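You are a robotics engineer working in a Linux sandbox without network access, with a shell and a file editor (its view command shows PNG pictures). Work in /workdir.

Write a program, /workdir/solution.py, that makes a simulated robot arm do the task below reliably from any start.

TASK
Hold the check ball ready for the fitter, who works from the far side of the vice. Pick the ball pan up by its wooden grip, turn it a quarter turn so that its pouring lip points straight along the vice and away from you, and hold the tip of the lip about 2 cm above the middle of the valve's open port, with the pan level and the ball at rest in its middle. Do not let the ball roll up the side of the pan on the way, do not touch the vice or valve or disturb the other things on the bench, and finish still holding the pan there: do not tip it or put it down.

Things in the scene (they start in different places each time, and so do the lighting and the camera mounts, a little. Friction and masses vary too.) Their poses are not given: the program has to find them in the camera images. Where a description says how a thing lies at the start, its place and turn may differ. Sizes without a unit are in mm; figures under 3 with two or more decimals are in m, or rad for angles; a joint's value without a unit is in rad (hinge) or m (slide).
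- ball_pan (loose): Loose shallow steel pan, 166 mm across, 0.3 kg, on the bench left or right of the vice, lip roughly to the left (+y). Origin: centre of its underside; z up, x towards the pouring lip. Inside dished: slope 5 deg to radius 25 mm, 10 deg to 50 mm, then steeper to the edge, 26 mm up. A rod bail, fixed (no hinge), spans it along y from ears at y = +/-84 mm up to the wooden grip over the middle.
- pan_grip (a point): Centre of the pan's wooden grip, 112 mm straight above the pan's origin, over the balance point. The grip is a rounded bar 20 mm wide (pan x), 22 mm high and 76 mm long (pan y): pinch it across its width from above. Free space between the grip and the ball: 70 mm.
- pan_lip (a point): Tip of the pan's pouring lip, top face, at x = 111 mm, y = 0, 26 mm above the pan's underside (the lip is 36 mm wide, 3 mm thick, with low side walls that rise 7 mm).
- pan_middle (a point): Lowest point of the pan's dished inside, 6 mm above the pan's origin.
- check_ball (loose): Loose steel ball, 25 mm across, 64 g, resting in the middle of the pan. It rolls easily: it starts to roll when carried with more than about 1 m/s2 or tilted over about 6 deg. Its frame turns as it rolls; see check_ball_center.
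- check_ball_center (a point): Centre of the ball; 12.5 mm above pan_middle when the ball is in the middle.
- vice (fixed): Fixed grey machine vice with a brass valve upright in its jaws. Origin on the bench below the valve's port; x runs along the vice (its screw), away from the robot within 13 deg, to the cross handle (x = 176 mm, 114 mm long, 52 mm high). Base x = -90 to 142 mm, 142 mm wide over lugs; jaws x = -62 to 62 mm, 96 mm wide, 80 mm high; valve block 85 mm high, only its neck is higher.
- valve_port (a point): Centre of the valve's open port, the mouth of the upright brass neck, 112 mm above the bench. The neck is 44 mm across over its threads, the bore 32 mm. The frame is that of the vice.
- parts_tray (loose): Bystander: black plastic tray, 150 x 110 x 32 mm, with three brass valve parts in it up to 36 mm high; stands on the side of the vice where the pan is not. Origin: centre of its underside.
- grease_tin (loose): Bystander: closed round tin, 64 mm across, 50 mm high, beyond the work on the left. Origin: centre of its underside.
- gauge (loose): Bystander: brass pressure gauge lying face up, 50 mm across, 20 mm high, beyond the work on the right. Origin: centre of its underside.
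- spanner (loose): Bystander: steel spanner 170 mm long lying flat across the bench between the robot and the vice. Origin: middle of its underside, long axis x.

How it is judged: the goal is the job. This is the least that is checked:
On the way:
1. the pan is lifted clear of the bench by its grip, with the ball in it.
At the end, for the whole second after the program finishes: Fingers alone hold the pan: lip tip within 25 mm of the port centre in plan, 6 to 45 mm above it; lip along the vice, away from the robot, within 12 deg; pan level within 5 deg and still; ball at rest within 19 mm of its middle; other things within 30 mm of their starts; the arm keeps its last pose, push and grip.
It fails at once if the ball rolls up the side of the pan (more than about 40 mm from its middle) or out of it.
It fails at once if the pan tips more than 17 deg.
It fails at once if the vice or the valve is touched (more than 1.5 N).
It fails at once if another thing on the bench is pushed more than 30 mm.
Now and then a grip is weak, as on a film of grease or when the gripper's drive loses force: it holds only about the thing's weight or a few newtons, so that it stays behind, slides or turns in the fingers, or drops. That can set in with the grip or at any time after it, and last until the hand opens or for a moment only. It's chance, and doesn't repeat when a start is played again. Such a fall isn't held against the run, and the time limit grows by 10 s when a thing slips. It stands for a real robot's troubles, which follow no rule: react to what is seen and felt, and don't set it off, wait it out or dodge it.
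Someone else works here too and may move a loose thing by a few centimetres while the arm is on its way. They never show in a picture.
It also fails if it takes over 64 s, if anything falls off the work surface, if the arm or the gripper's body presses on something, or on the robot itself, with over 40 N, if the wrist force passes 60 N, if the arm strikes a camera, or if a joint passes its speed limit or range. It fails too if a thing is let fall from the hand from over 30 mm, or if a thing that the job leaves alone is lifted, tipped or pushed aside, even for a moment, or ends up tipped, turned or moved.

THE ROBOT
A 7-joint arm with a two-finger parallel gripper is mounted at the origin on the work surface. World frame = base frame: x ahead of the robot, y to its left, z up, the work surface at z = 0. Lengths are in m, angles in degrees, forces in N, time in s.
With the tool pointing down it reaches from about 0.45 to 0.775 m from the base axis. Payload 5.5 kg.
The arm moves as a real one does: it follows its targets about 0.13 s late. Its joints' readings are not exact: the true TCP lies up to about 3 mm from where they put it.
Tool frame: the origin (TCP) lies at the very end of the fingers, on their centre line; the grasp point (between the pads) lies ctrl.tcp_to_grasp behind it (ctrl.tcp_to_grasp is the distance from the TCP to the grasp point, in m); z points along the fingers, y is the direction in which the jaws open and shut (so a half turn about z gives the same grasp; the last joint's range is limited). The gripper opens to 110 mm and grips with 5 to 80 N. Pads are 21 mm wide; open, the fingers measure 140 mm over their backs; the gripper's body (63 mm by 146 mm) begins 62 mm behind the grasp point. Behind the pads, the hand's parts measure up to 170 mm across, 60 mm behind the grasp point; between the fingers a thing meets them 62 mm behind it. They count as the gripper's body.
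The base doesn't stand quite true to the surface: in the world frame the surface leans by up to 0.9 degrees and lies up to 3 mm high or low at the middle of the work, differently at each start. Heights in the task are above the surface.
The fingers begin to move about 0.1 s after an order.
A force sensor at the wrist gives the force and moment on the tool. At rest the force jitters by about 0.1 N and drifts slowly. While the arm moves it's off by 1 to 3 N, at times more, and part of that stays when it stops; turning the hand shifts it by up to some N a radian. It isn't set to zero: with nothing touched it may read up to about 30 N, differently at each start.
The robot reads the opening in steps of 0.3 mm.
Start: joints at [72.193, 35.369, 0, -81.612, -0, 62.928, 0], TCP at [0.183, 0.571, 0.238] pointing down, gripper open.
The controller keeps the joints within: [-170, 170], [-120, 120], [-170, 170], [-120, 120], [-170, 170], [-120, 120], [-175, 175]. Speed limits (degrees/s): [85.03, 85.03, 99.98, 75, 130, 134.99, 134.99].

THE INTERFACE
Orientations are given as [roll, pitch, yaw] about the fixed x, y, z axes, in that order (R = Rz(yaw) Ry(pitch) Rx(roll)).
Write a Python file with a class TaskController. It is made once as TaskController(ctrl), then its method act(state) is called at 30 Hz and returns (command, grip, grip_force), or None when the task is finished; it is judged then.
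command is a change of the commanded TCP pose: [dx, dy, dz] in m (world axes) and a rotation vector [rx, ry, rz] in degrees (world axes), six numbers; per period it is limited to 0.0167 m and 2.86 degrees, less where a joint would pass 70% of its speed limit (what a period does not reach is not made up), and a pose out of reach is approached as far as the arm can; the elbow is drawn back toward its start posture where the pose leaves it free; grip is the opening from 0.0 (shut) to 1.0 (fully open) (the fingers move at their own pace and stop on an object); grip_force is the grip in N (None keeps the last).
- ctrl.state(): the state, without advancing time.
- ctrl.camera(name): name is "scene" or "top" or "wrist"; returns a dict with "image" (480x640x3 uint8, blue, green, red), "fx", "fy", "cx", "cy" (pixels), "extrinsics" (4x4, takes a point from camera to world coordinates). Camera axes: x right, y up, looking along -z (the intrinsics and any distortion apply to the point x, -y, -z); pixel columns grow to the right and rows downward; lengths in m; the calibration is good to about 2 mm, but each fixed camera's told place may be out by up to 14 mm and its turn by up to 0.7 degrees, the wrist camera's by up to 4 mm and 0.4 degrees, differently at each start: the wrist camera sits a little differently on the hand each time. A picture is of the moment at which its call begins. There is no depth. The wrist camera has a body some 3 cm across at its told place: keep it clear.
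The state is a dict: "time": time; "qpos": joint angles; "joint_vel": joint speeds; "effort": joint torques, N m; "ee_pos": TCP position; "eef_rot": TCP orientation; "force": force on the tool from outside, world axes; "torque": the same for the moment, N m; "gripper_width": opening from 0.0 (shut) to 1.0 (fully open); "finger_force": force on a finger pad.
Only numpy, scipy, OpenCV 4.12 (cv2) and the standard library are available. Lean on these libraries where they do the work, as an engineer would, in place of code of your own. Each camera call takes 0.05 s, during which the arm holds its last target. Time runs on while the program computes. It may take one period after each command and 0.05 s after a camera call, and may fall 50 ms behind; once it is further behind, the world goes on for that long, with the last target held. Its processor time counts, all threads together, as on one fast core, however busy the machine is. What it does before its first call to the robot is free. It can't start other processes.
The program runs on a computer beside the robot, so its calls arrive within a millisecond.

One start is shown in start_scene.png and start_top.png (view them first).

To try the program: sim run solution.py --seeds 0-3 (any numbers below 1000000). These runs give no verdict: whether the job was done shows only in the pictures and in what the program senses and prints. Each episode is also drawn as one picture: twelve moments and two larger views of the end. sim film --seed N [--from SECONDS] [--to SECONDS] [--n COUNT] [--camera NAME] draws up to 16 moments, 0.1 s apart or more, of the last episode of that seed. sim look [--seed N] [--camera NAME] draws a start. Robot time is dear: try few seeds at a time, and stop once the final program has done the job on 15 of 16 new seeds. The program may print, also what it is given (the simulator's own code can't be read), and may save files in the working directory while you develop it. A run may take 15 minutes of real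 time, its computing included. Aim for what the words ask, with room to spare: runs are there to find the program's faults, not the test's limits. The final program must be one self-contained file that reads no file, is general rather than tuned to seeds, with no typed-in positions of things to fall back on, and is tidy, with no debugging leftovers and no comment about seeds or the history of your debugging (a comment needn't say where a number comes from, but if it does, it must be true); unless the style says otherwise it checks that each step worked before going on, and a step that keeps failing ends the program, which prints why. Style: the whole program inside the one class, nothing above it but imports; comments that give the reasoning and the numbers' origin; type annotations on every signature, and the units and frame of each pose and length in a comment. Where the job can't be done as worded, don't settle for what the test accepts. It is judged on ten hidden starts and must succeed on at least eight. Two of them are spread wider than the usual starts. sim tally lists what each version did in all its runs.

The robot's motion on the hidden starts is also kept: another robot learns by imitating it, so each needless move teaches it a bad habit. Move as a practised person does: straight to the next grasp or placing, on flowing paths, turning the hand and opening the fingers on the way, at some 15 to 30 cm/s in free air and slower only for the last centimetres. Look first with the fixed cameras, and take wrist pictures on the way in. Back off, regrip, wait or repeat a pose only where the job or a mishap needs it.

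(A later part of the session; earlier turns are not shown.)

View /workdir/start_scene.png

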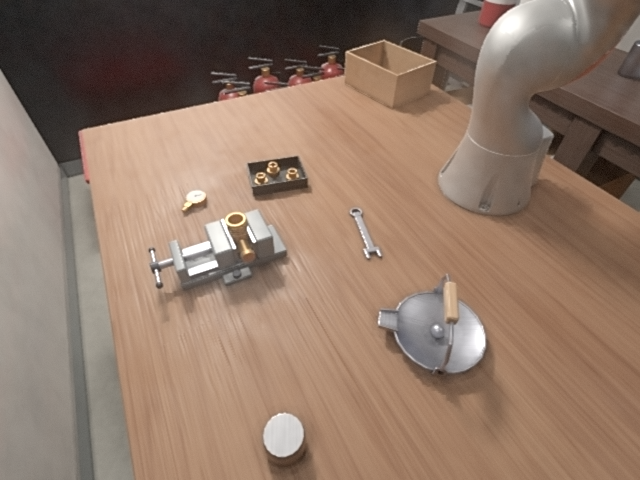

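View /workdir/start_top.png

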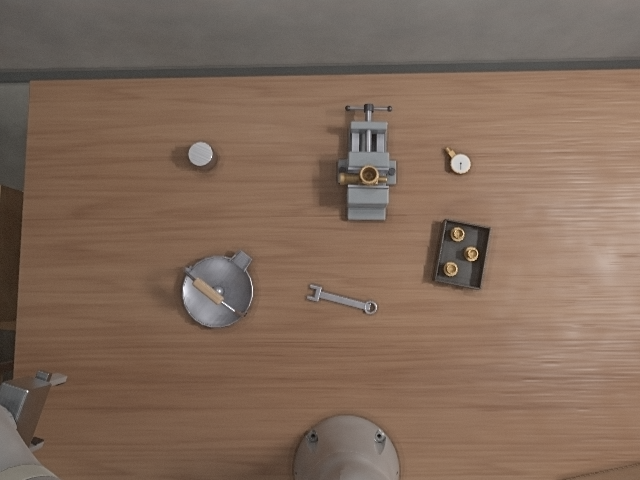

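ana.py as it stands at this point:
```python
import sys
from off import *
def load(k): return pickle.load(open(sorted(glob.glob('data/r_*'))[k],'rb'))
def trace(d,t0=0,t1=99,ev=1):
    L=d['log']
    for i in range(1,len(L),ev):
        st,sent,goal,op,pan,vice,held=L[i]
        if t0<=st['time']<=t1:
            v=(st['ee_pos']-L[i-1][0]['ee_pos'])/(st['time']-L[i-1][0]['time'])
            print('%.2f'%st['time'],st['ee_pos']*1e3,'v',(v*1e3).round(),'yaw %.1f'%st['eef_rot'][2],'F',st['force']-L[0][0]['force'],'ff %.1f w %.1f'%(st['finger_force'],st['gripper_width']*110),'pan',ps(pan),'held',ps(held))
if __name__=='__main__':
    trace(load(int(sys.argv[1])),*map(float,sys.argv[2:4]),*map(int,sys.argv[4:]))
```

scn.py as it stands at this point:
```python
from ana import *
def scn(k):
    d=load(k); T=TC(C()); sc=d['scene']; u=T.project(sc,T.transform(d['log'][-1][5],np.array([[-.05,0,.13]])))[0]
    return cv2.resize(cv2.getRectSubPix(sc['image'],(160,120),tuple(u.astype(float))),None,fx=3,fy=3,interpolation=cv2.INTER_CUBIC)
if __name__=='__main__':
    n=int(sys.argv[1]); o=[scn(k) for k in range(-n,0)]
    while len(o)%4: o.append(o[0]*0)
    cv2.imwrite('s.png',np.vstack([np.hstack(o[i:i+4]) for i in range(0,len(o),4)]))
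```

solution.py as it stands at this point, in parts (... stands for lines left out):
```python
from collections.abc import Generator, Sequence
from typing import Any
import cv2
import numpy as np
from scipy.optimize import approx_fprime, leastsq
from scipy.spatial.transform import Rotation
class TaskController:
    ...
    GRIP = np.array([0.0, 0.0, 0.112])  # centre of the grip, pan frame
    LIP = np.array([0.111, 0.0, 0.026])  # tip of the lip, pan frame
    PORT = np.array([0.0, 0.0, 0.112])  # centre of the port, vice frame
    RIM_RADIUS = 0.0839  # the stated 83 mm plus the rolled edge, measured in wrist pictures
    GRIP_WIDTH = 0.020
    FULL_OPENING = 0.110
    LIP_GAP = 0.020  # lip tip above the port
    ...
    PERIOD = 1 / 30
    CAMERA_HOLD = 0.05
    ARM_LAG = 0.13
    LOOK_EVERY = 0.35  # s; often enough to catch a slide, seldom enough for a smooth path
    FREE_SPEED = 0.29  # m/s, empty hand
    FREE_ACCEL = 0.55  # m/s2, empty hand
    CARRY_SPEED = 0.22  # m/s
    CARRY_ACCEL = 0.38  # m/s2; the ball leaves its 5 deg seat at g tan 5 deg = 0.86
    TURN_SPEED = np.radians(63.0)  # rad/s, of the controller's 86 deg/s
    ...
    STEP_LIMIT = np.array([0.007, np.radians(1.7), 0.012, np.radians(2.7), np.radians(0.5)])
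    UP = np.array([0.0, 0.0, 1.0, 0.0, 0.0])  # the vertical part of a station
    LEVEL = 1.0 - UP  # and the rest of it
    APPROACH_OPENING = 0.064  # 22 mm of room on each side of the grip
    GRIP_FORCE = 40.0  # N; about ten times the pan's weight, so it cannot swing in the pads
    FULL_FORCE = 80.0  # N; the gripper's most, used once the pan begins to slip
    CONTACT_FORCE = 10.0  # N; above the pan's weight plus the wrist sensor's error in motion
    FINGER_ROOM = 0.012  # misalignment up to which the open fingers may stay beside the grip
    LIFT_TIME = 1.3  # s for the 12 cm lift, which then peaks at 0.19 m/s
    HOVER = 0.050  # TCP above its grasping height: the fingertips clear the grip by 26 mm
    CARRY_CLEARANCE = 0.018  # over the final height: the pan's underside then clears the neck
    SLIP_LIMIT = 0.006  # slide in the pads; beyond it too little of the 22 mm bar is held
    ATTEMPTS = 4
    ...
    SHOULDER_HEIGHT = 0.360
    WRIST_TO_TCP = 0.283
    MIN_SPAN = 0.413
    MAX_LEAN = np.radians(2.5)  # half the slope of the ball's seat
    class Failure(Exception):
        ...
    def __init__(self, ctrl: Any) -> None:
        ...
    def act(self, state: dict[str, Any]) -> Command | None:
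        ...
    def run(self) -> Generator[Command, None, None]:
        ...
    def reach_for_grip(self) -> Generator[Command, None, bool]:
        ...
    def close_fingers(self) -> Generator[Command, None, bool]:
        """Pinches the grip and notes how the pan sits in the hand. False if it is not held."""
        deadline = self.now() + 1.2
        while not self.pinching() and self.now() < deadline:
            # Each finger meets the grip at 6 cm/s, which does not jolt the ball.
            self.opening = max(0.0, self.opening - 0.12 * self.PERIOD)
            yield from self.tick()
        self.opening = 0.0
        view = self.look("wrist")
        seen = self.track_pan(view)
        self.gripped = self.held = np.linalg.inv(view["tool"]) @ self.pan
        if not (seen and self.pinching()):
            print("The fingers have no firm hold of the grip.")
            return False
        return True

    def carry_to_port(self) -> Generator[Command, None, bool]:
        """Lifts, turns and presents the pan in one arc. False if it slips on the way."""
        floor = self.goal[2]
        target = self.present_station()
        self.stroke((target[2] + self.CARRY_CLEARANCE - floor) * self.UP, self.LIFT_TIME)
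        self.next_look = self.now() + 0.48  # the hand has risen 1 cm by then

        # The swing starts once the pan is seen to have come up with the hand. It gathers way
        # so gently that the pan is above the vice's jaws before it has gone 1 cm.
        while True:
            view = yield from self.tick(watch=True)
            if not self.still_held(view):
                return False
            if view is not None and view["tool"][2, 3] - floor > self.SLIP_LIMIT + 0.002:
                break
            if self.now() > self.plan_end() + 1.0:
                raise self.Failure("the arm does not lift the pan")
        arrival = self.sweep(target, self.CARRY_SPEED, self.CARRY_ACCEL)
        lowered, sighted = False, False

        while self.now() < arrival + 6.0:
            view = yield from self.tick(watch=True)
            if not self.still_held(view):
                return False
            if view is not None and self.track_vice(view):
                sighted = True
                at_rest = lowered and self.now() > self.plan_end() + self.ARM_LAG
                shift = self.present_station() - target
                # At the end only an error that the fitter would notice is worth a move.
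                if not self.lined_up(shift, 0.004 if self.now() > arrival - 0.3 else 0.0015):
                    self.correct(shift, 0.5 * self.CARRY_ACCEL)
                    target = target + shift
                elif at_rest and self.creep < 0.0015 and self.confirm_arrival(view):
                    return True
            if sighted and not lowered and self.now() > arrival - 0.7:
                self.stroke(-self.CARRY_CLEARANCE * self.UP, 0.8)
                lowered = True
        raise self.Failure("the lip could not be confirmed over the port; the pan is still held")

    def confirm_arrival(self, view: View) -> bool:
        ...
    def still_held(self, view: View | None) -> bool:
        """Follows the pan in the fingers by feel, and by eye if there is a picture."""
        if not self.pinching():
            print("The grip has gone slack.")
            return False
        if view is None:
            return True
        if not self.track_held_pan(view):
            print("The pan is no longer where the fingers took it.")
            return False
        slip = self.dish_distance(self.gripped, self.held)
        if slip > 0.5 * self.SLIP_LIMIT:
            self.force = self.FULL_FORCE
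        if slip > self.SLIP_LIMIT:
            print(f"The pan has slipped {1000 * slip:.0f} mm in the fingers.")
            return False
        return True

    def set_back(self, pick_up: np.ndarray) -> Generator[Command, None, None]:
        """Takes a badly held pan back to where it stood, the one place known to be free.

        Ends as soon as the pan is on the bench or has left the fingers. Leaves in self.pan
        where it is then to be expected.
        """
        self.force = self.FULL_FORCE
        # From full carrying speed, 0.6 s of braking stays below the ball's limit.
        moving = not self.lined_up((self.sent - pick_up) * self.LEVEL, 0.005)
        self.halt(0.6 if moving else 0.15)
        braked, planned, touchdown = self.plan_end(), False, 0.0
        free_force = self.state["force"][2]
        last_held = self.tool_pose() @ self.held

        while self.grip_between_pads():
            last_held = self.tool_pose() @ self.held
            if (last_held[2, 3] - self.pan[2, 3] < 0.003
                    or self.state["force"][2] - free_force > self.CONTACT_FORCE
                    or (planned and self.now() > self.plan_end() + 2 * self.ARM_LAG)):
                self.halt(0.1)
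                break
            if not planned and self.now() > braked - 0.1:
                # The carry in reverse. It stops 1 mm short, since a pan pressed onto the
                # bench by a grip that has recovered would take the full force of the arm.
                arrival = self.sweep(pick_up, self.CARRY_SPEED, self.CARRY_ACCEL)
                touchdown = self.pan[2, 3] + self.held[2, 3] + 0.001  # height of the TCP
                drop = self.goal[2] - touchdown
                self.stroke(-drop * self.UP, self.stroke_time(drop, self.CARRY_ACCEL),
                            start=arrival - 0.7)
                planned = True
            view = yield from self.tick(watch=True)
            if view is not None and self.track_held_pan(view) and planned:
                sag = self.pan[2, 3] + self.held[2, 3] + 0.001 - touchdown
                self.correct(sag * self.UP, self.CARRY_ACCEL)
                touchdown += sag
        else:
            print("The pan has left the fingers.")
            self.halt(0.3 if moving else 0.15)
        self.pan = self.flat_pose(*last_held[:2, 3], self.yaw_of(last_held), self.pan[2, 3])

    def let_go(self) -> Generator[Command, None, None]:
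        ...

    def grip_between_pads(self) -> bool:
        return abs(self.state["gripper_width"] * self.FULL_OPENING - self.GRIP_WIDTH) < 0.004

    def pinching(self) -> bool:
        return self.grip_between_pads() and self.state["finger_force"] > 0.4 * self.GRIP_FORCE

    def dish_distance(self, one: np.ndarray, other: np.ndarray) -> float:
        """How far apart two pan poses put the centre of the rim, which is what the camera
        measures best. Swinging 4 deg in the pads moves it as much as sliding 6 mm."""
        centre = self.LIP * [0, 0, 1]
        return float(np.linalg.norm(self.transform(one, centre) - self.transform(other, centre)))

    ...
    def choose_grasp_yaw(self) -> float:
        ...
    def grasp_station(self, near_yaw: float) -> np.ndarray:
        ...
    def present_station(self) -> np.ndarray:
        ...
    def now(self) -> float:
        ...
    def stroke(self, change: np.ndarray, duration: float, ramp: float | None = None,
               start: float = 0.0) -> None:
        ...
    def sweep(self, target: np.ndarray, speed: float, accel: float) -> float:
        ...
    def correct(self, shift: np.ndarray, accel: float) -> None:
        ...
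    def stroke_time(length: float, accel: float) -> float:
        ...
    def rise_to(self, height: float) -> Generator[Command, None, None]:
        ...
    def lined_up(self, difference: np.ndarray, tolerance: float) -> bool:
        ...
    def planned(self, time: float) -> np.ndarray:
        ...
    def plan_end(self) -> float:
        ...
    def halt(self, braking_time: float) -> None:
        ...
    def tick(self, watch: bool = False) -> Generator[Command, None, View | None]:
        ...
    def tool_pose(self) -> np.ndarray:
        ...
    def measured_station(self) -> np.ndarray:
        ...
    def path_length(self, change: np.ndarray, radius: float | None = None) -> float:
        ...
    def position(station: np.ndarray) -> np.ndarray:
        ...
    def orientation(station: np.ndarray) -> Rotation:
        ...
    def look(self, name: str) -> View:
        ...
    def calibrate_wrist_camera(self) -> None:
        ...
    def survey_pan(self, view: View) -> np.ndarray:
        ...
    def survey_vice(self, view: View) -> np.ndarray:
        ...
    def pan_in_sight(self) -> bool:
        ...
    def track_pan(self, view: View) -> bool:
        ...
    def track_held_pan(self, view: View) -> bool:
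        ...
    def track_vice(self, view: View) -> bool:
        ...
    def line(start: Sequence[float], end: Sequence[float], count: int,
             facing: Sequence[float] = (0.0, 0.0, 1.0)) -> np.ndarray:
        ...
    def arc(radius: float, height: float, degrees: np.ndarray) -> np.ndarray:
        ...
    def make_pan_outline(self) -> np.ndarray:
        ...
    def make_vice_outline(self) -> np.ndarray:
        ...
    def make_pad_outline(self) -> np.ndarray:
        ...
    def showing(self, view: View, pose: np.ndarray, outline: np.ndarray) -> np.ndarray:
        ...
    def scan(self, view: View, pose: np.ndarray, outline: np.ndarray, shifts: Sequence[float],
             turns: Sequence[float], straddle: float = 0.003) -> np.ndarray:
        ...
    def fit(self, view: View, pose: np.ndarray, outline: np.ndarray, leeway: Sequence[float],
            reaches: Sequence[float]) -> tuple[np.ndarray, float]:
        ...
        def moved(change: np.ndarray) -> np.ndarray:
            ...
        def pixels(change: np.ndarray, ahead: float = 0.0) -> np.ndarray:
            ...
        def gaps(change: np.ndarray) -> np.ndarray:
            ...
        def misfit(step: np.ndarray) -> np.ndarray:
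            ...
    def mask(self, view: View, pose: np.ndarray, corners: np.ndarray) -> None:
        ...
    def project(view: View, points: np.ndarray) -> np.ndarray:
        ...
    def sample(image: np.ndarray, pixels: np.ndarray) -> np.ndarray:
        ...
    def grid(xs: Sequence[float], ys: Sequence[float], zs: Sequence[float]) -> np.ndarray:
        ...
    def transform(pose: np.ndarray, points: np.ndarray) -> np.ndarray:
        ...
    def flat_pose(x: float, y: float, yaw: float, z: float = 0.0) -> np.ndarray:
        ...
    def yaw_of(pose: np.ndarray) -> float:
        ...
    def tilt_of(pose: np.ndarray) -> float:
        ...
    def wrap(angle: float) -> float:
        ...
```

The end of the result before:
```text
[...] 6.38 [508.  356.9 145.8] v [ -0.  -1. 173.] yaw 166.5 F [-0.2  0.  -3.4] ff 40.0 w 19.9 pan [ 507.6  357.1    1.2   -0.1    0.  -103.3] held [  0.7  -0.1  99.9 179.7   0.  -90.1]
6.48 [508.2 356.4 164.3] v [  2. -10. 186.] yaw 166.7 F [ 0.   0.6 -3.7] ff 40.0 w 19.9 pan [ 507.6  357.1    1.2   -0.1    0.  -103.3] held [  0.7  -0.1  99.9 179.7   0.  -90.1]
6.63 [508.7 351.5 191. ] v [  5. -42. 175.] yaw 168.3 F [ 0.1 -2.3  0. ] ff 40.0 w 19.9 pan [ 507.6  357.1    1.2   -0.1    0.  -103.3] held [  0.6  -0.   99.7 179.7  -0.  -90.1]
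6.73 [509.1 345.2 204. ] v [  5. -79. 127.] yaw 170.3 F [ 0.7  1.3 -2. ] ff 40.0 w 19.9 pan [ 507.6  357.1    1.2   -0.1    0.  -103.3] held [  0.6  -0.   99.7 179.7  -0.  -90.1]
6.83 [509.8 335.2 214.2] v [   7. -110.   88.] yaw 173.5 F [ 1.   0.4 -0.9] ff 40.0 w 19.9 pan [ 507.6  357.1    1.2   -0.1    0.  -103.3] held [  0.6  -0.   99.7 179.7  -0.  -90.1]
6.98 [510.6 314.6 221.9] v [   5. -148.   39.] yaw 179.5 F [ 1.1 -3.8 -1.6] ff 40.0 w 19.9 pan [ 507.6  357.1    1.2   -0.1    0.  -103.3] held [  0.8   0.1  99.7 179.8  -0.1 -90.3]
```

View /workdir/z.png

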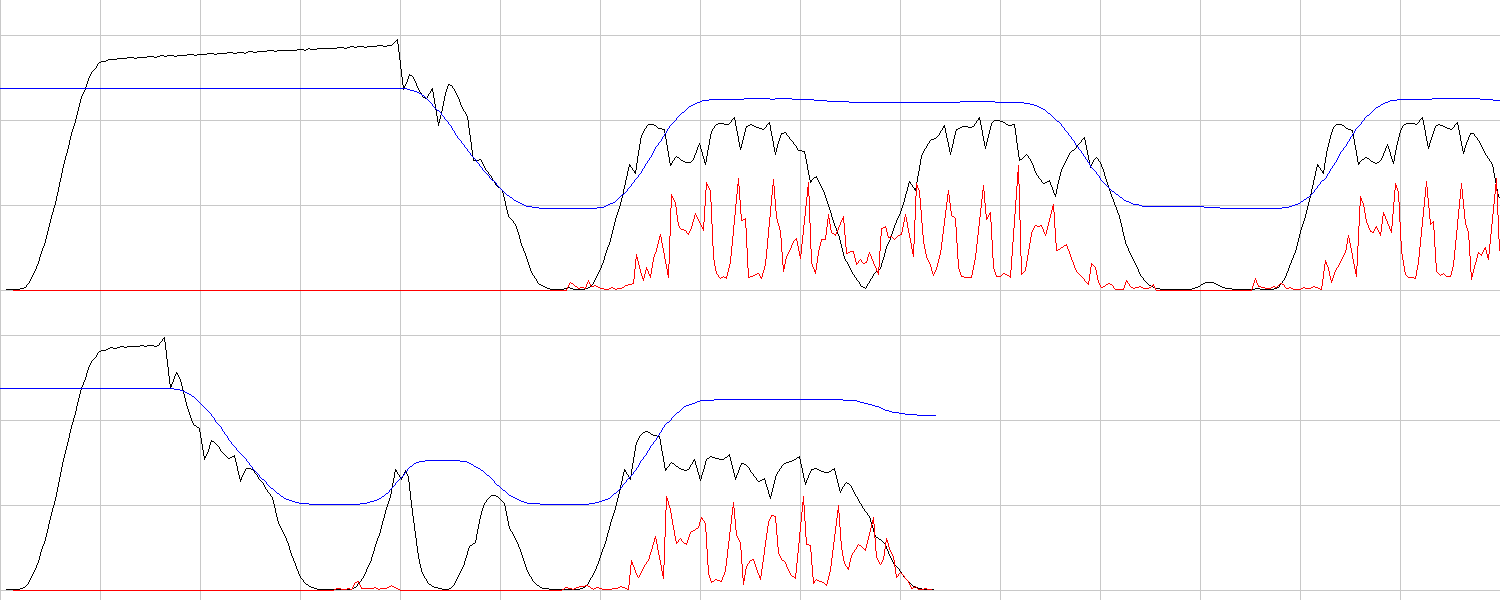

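```bash
cd /workdir; python3 - <<'E'
from ana import *
for k in range(-8,0):
    L=load(k)['log']; print(k,sorted(round(l[0]['finger_force'],1) for l in L if l[0]['finger_force']>0 and l[3]==0)[:6])
s=open('solution.py').read()
def rep(a,b,n=1):
    global s
    assert s.count(a)==n,(s.count(a),a); s=s.replace(a,b)
rep('''            if not self.still_held(view):
                return False
            if view is not None and view["tool"]''','''            if self.giving_way():
                print("The grip gives way as it takes the pan's weight.")
                return False
            if not self.still_held(view):
                return False
            if view is not None and view["tool"]''')
rep('''        if view is None:
            return True
''','''        if self.giving_way():
            # Squeeze, and look at once how far it has gone.
            self.force = self.FULL_FORCE
            self.next_look = min(self.next_look, self.now() + 0.1)
        if view is None:
            return True
''')
rep('''    def dish_distance(''','''    def giving_way(self) -> bool:
        """A firm grip reads within 2 % of the ordered force; a sliding one a quarter less."""
        return self.state["finger_force"] < 0.85 * self.GRIP_FORCE

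    def dish_distance(''')
rep("while not self.pinching() and self.now() < deadline:","while self.giving_way() and self.now() < deadline:")
rep('''        braked, planned, touchdown = self.plan_end(), False, 0.0
''','''        braked, planned, touchdown = self.plan_end(), False, 0.0
        if not self.lined_up((self.sent - pick_up) * self.LEVEL, 0.03):
            # The way back may cross the neck, and the pan may hang lower than it did.
            rise = max(0.0, self.present_station()[2] + self.CARRY_CLEARANCE - self.goal[2])
            self.correct(rise * self.UP, self.CARRY_ACCEL)
''')
open('solution.py','w').write(s)
E
mk(){ (cat solution.py devtail.py; echo "MODE='$1'; AT=$2"; cat inj.py) > devinj.py; }
mk drop 1.5; sim run devinj.py --seeds 3,9
```

```text
-8 [1.6, 39.9, 39.9, 39.9, 39.9, 39.9]
-7 [1.5, 40.0, 40.0, 40.0, 40.0, 40.0]
-6 [1.5, 40.0, 40.0, 40.0, 40.0, 40.0]
-5 [2.1, 39.9, 39.9, 39.9, 39.9, 39.9]
-4 [1.0, 40.0, 40.0, 40.0, 40.0, 40.0]
-3 [3.3, 5.4, 28.9, 29.0, 29.0, 29.0]
-2 [0.9, 1.2, 2.0, 2.0, 2.0, 40.0]
-1 [0.7, 0.7, 21.4, 21.4, 21.4, 21.4]
seed 3: ran (14.02 s)
  peaks (forces smoothed over 0.04 s; joint_speed as a share of its limit): {'wrist_N': 5.24, 'joint_speed': 0.39}
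  printed:
    The grip has gone slack.
    The pan has left the fingers.
    Holding: lip 2.0 mm from the port's axis and 22.3 mm above it, 0.0 deg off the vice, pan 0.1 deg off level.
    /workdir/data/r_1799222647.35.pkl t=12.62 mount [ 0.1 -0.5  2.3] cpu max 0.076 vice z -1.5 pan z -4.4
seed 9: ran (11.17 s)
  peaks (forces smoothed over 0.04 s; joint_speed as a share of its limit): {'wrist_N': 6.67, 'joint_speed': 0.43}
  printed:
    The grip has gone slack.
    The pan has left the fingers.
    Holding: lip 1.6 mm from the port's axis and 20.9 mm above it, -0.3 deg off the vice, pan 0.1 deg off level.
    /workdir/data/r_1799222659.67.pkl t=9.77 mount [-0.2  1.   1.4] cpu max 0.085 vice z -1.3 pan z -2.3
seed 3 drawn, picture: /workdir/pics/film_16_3.png
seed 9 drawn, picture: /workdir/pics/film_16_9.png
2 run
```

```bash
cd /workdir; python3 ana.py -1 4.2 7 2 | cut -c1-160;  sim film --seed 9 --from 4.3 --to 7.3 --n 16 --camera wrist; python3 scn.py 4; python3 replay.py -2 -1 >/dev/null
```

View /workdir/s.png

View /workdir/z.png

```text
4.23 [410.1 266.7 150.1] v [  3.  -1. 187.] yaw -128.0 F [ 0.2  0.3 -4.5] ff 39.9 w 19.9 pan [409.1 266.3  -2.   -0.    0.1 -38.1] held [  1.1   0.3  99.8 179.9
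4.30 [410.5 266.3 162.8] v [  7.  -6. 191.] yaw -127.9 F [-0.6  0.1 -3.9] ff 39.9 w 19.9 pan [409.1 266.3  -2.   -0.    0.1 -38.1] held [  1.1   0.3  99.8 179.9
4.37 [411.3 265.5 175.2] v [ 13. -15. 184.] yaw -127.7 F [-0.5  1.3 -4.3] ff 39.9 w 19.9 pan [409.1 266.3  -2.   -0.    0.1 -38.1] held [  1.2   0.4  99.7 179.9
4.48 [414.2 261.9 194.7] v [ 27. -33. 136.] yaw -127.0 F [-1.   1.9 -5.3] ff 39.9 w 19.9 pan [409.1 266.3  -2.   -0.    0.1 -38.1] held [  1.2   0.4  99.7 179.9
4.55 [416.8 258.4 203.6] v [ 45. -58. 131.] yaw -126.3 F [-0.7  0.8 -2.8] ff 39.9 w 19.9 pan [409.1 266.3  -2.   -0.    0.1 -38.1] held [  1.2   0.4  99.7 179.9
4.62 [420.6 253.5 211.1] v [ 59. -77. 105.] yaw -125.4 F [-0.9  0.8 -3. ] ff 39.9 w 19.9 pan [409.1 266.3  -2.   -0.    0.1 -38.1] held [  1.2   0.4  99.7 179.9
4.68 [425.1 247.4 216.6] v [ 71. -97.  75.] yaw -124.3 F [-0.4  0.6 -2.9] ff 39.9 w 19.9 pan [409.1 266.3  -2.   -0.    0.1 -38.1] held [  1.2   0.4  99.7 179.9
4.80 [435.2 233.  222. ] v [  91. -131.   40.] yaw -121.7 F [ 2.1 -3.6 -3.7] ff 39.9 w 19.9 pan [409.1 266.3  -2.   -0.    0.1 -38.1] held [  1.1   0.3  99.9 17
4.87 [440.9 224.4 223.1] v [  90. -138.   14.] yaw -120.1 F [-0.7  1.9 -4.1] ff 39.9 w 19.9 pan [409.1 266.3  -2.   -0.    0.1 -38.1] held [  1.1   0.3  99.9 17
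4.93 [447.7 213.5 223.6] v [ 104. -168.    5.] yaw -118.2 F [-0.9  0.9 -3.9] ff 39.9 w 19.9 pan [409.1 266.3  -2.   -0.    0.1 -38.1] held [  1.1   0.3  99.9 17
5.00 [454.6 201.9 223.8] v [ 103. -178.    2.] yaw -116.2 F [ 0.1 -0.1 -4.5] ff 39.9 w 19.9 pan [409.1 266.3  -2.   -0.    0.1 -38.1] held [  1.1   0.3  99.9 17
5.07 [461.3 189.7 223.8] v [ 100. -183.    1.] yaw -114.1 F [ 0.2  0.7 -4.2] ff 39.9 w 19.9 pan [409.1 266.3  -2.   -0.    0.1 -38.1] held [  1.1   0.3  99.8 17
5.18 [472.5 167.9 224. ] v [  79. -164.    0.] yaw -110.9 F [-1.5  2.3 -0.5] ff 0.0 w 26.8 pan [469.3 172.5  -2.    0.    0.  -21.8] held [  1.1   0.3  99.8 179
5.25 [478.2 155.4 224. ] v [  87. -194.    0.] yaw -108.9 F [ 0.5 -1.1 -0. ] ff 0.0 w 27.3 pan [469.3 172.5  -2.    0.    0.  -21.8] held [  1.1   0.3  99.8 179
5.32 [483.5 142.9 224. ] v [  75. -182.   -0.] yaw -106.6 F [ 1.3 -1.9 -1.2] ff 0.0 w 27.3 pan [469.3 172.5  -2.    0.    0.  -21.8] held [  1.1   0.3  99.8 179
5.38 [487.5 132.7 224. ] v [  55. -142.    0.] yaw -105.0 F [ 0.9 -2.  -0.3] ff 0.0 w 41.7 pan [469.3 172.5  -2.    0.    0.  -21.8] held [  1.1   0.3  99.8 179
5.45 [490.  125.9 224. ] v [ 32. -88.  -0.] yaw -103.9 F [ 1.3 -1.4 -0.3] ff 0.0 w 58.1 pan [469.3 172.5  -2.    0.    0.  -21.8] held [  1.1   0.3  99.8 179.9 
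5.57 [491.6 121.5 224. ] v [ 10. -28.   0.] yaw -103.1 F [ 0.1 -0.8  0. ] ff 0.0 w 63.6 pan [491.3 116.    0.6  -0.   -0.4 -13.3] held [  1.1   0.3  99.8 179.9 
5.63 [491.6 121.4 224. ] v [-2.  5. -0.] yaw -103.1 F [ 0.1 -0.6 -0.1] ff 0.0 w 63.9 pan [491.3 116.    0.6  -0.   -0.4 -13.3] held [  1.1   0.3  99.8 179.9  -0
5.70 [491.1 122.6 224. ] v [-9. 22. -0.] yaw -103.3 F [ 0.2 -1.2 -0.2] ff 0.0 w 63.9 pan [491.3 116.    0.6  -0.   -0.4 -13.3] held [  1.1   0.3  99.8 179.9  -0
5.77 [490.3 124.7 224. ] v [-14.  33.  -1.] yaw -103.7 F [ 0.3 -0.3  0.4] ff 0.0 w 63.9 pan [491.3 116.    0.6  -0.   -0.4 -13.3] held [  1.1   0.3  99.8 179.9 
5.83 [489.2 127.2 223.5] v [-16.  37.  -9.] yaw -104.1 F [-0.  -0.1  0.2] ff 0.0 w 63.9 pan [483.2 121.6  -1.9  -0.    0.5   1.7] held [  1.1   0.3  99.8 179.9 
5.95 [487.4 130.4 220.4] v [-11.  18. -33.] yaw -104.8 F [-0.3  0.7  1.7] ff 0.0 w 63.9 pan [483.2 121.6  -1.9  -0.    0.5   1.7] held [  1.1   0.3  99.8 179.9 
6.02 [487.  130.6 216.3] v [ -6.  -5. -69.] yaw -104.8 F [0.6 0.9 1. ] ff 0.0 w 63.9 pan [483.2 121.6  -1.9  -0.    0.5   1.7] held [  1.1   0.3  99.8 179.9  -0
6.08 [486.7 129.5 210.3] v [ -3. -20. -98.] yaw -103.9 F [0.7 0.3 0.6] ff 0.0 w 63.9 pan [483.2 121.6  -1.9  -0.    0.5   1.7] held [  1.1   0.3  99.8 179.9  -0
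6.15 [486.4 127.7 202.3] v [  -5.  -30. -126.] yaw -101.5 F [ 0.3 -0.2  0.2] ff 0.0 w 63.9 pan [483.2 121.6  -1.9  -0.    0.5   1.7] held [  1.1   0.3  99.8 179
6.27 [485.4 124.1 184.9] v [ -10.  -31. -155.] yaw -95.2 F [-0.1 -0.4 -2.7] ff 0.0 w 63.9 pan [482.9 121.2  -2.6  -0.    0.4   2. ] held [  1.1   0.3  99.8 179.
6.33 [485.  122.8 175.7] v [  -4.  -17. -144.] yaw -92.3 F [-0.1  0.   0.4] ff 0.0 w 63.9 pan [482.9 121.2  -2.6  -0.    0.4   2. ] held [  1.1   0.3  99.8 179.
6.40 [484.7 122.1 165.6] v [  -5.   -9. -153.] yaw -90.1 F [-0.8 -0.1 -0.8] ff 0.0 w 63.9 pan [482.9 121.2  -2.6  -0.    0.4   2. ] held [  1.1   0.3  99.8 179.
6.47 [484.5 121.8 155.6] v [  -2.   -3. -148.] yaw -89.0 F [ 0.2  0.2 -0.5] ff 0.0 w 63.9 pan [482.9 121.2  -2.6  -0.    0.4   2. ] held [  1.1   0.3  99.8 179.
6.53 [484.4 121.7 146. ] v [  -1.   -1. -143.] yaw -88.6 F [ 0.5  1.4 -0.7] ff 0.0 w 63.9 pan [482.5 121.2  -3.1  -0.    0.5   1.5] held [  1.1   0.3  99.8 179.
6.65 [484.2 121.7 130.2] v [  -3.   -1. -115.] yaw -88.4 F [-0.5  1.1  0.8] ff 0.0 w 63.9 pan [482.5 121.2  -3.1  -0.    0.5   1.5] held [  1.1   0.3  99.8 179.
6.72 [484.3 121.7 122.1] v [  -0.   -0. -122.] yaw -88.3 F [ 0.1 -0.2 -0.2] ff 0.0 w 63.9 pan [482.5 121.2  -3.1  -0.    0.5   1.5] held [  1.1   0.3  99.8 179.
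6.78 [484.3 121.7 114.6] v [  -1.   -0. -109.] yaw -88.3 F [-0.   0.  -1.3] ff 0.0 w 63.9 pan [482.5 121.2  -3.1  -0.    0.5   1.5] held [  1.1   0.3  99.8 179.
6.85 [484.2 121.7 108.3] v [ -1.  -0. -89.] yaw -88.3 F [ 0.1  0.1 -0.9] ff 0.0 w 63.9 pan [482.5 121.2  -3.1  -0.    0.5   1.5] held [  1.1   0.3  99.8 179.9  
6.97 [484.1 121.7 101. ] v [ -1.  -0. -58.] yaw -88.3 F [-0.2  0.1 -1. ] ff 0.0 w 63.9 pan [482.6 120.9  -2.6  -0.    0.4   1.4] held [  1.1   0.3  99.8 179.9  
picture: /workdir/pics/part_0_9.png
```

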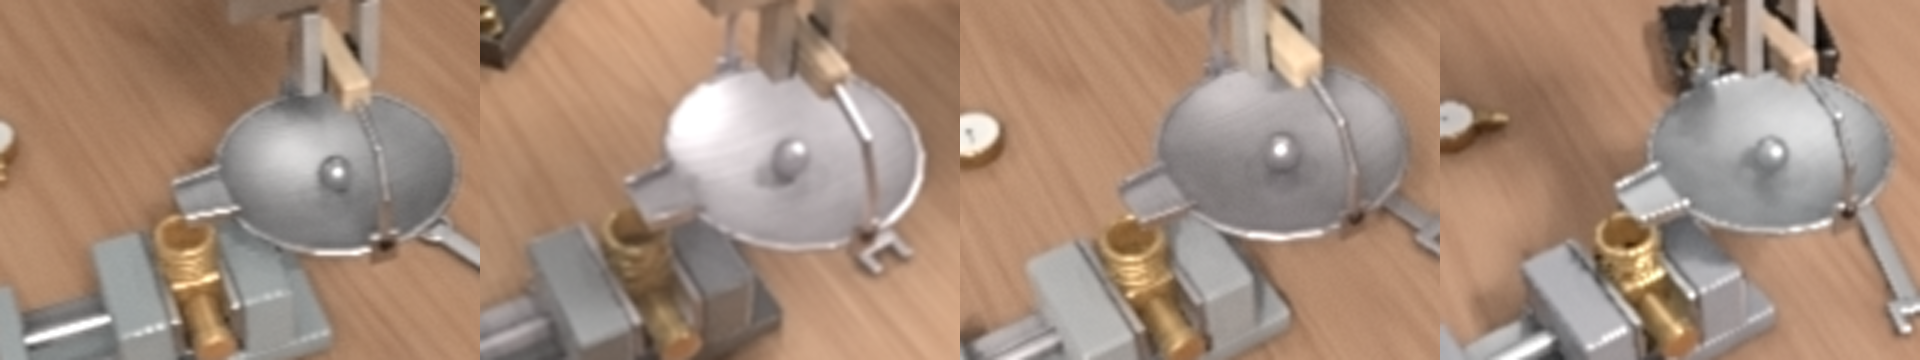

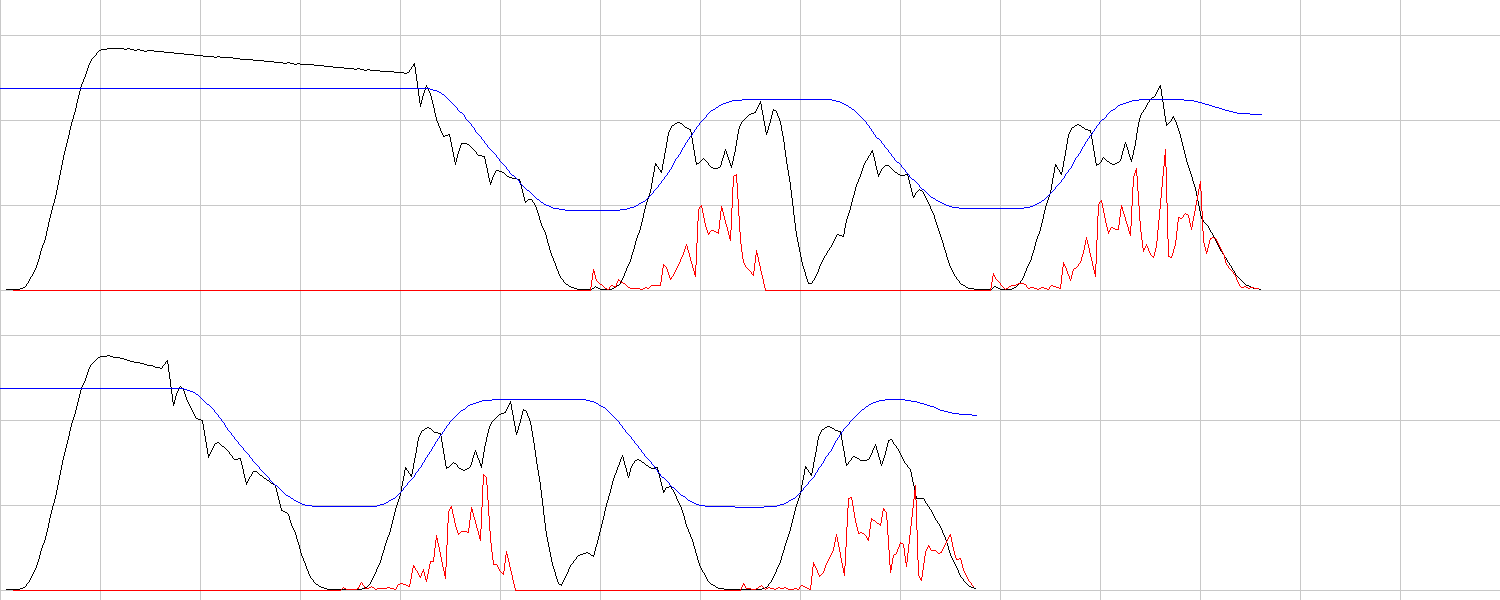

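```bash
cd /workdir; cat > ball.py <<'E'
from ana import *
c=C(); T=TC(c); o=[]
N=len(glob.glob('data/r_*'))
for k in range(2,N):
    d=load(k); c.cam=d['scene']; T.state=d['log'][-1][0]; v=T.look('scene'); pan0=T.tool_pose()@d['log'][-1][6]; vice0=d['log'][-1][5]
    pan=T.scan(v,pan0,T.pan_outline,np.arange(-.039,.04,.003),[0.],.004)
    pan,s=T.fit(v,pan,T.pan_outline,[.01,.01,.001,1e-3,1e-3,.01],(4,2.5))
    # shift the vice by the same camera error, then refit it in plan only
    vice=vice0.copy(); vice[:3,3]+=pan[:3,3]-pan0[:3,3]
    grey=cv2.cvtColor(v['image'],cv2.COLOR_BGR2GRAY).astype(np.float32)
    det=np.abs(cv2.GaussianBlur(grey,(0,0),1)-cv2.GaussianBlur(grey,(0,0),3))
    disc=T.grid(np.linspace(-.008,.008,7),np.linspace(-.008,.008,7),[0]).reshape(-1,3)
    spots=np.vstack([[0,0,.0185],T.arc(.04,.0185,np.arange(0,360,30))[:,:3]])
    e=T.sample(det,T.project(v,T.transform(pan,spots[:,None]+disc))).mean(1)
    print(k,'%.2f'%s,(pan-pan0)[:3,3]*1e3,'ball %.1f others med %.1f'%(e[0],np.median(e[1:])),np.sort(e[1:]))
    u=T.project(v,T.transform(pan,np.array([[.04,0,.0]])))[0].round(); K=4
    im=cv2.resize(cv2.getRectSubPix(v['image'],(141,101),tuple(u)),None,fx=K,fy=K,interpolation=cv2.INTER_CUBIC)
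    for P,col in ((T.transform(pan,T.pan_outline[:,:3]),(255,0,0)),(T.transform(pan,spots[:1]),(0,0,255)),(T.transform(vice,T.arc(.0213,.112,np.arange(0,360,20))[:,:3]),(0,255,0))):
        for q in T.project(v,P): cv2.circle(im,((q-u+[70.5,50.5])*K).astype(int),1 if len(P)>1 else 3,col,-1)
    o.append(im)
o=o[-16:]
while len(o)%4: o.append(o[0]*0)
cv2.imwrite('s.png',np.vstack([np.hstack(o[i:i+4]) for i in range(0,len(o),4)]))
E
python3 ball.py
```

View /workdir/s.png

```text
2 0.74 [-12.9 -10.6   1.2] ball 19.0 others med 1.7 [ 0.9  1.   1.3  1.4  1.4  1.6  1.8  2.2  3.4  3.9  7.6 11.7]
3 0.67 [9.1 0.5 0. ] ball 14.7 others med 1.1 [0.5 0.5 0.6 0.9 1.  1.1 1.1 1.2 1.3 1.6 2.5 2.6]
4 0.66 [1.9 8.8 0.2] ball 15.6 others med 1.3 [0.7 0.9 0.9 0.9 1.  1.2 1.3 1.5 1.6 1.7 2.3 2.3]
5 0.60 [-10.4 -11.8  -0.1] ball 10.9 others med 2.6 [ 1.1  1.3  1.6  1.8  2.1  2.6  2.6  2.9  3.   5.6  9.7 10.1]
6 0.71 [-4.7 -9.9  1. ] ball 15.9 others med 7.8 [ 0.1  0.3  0.5  2.6  3.7  6.9  8.7 10.6 11.5 12.  17.  20.9]
7 0.59 [ 3.6 -9.3  0.9] ball 17.5 others med 1.9 [ 1.   1.3  1.4  1.4  1.5  1.9  2.   2.8  5.4  6.4 11.1 17.3]
8 0.75 [-2.7 13.9 -0.7] ball 18.7 others med 2.8 [0.8 1.  1.  1.4 2.7 2.8 2.9 3.3 3.3 3.5 4.8 6. ]
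9 0.72 [ 7.2 -0.3  0.8] ball 12.1 others med 2.2 [0.8 0.9 1.  1.2 1.3 1.9 2.5 3.  3.  4.  6.3 7.2]
10 0.65 [3.6 3.9 0.5] ball 20.5 others med 1.4 [0.5 0.5 0.8 0.9 0.9 1.3 1.4 1.6 1.8 2.2 5.1 5.8]
11 0.74 [-6.3  5.8  0.4] ball 15.5 others med 2.6 [0.9 1.6 2.  2.  2.  2.6 2.7 2.7 2.9 3.2 6.1 7.1]
```

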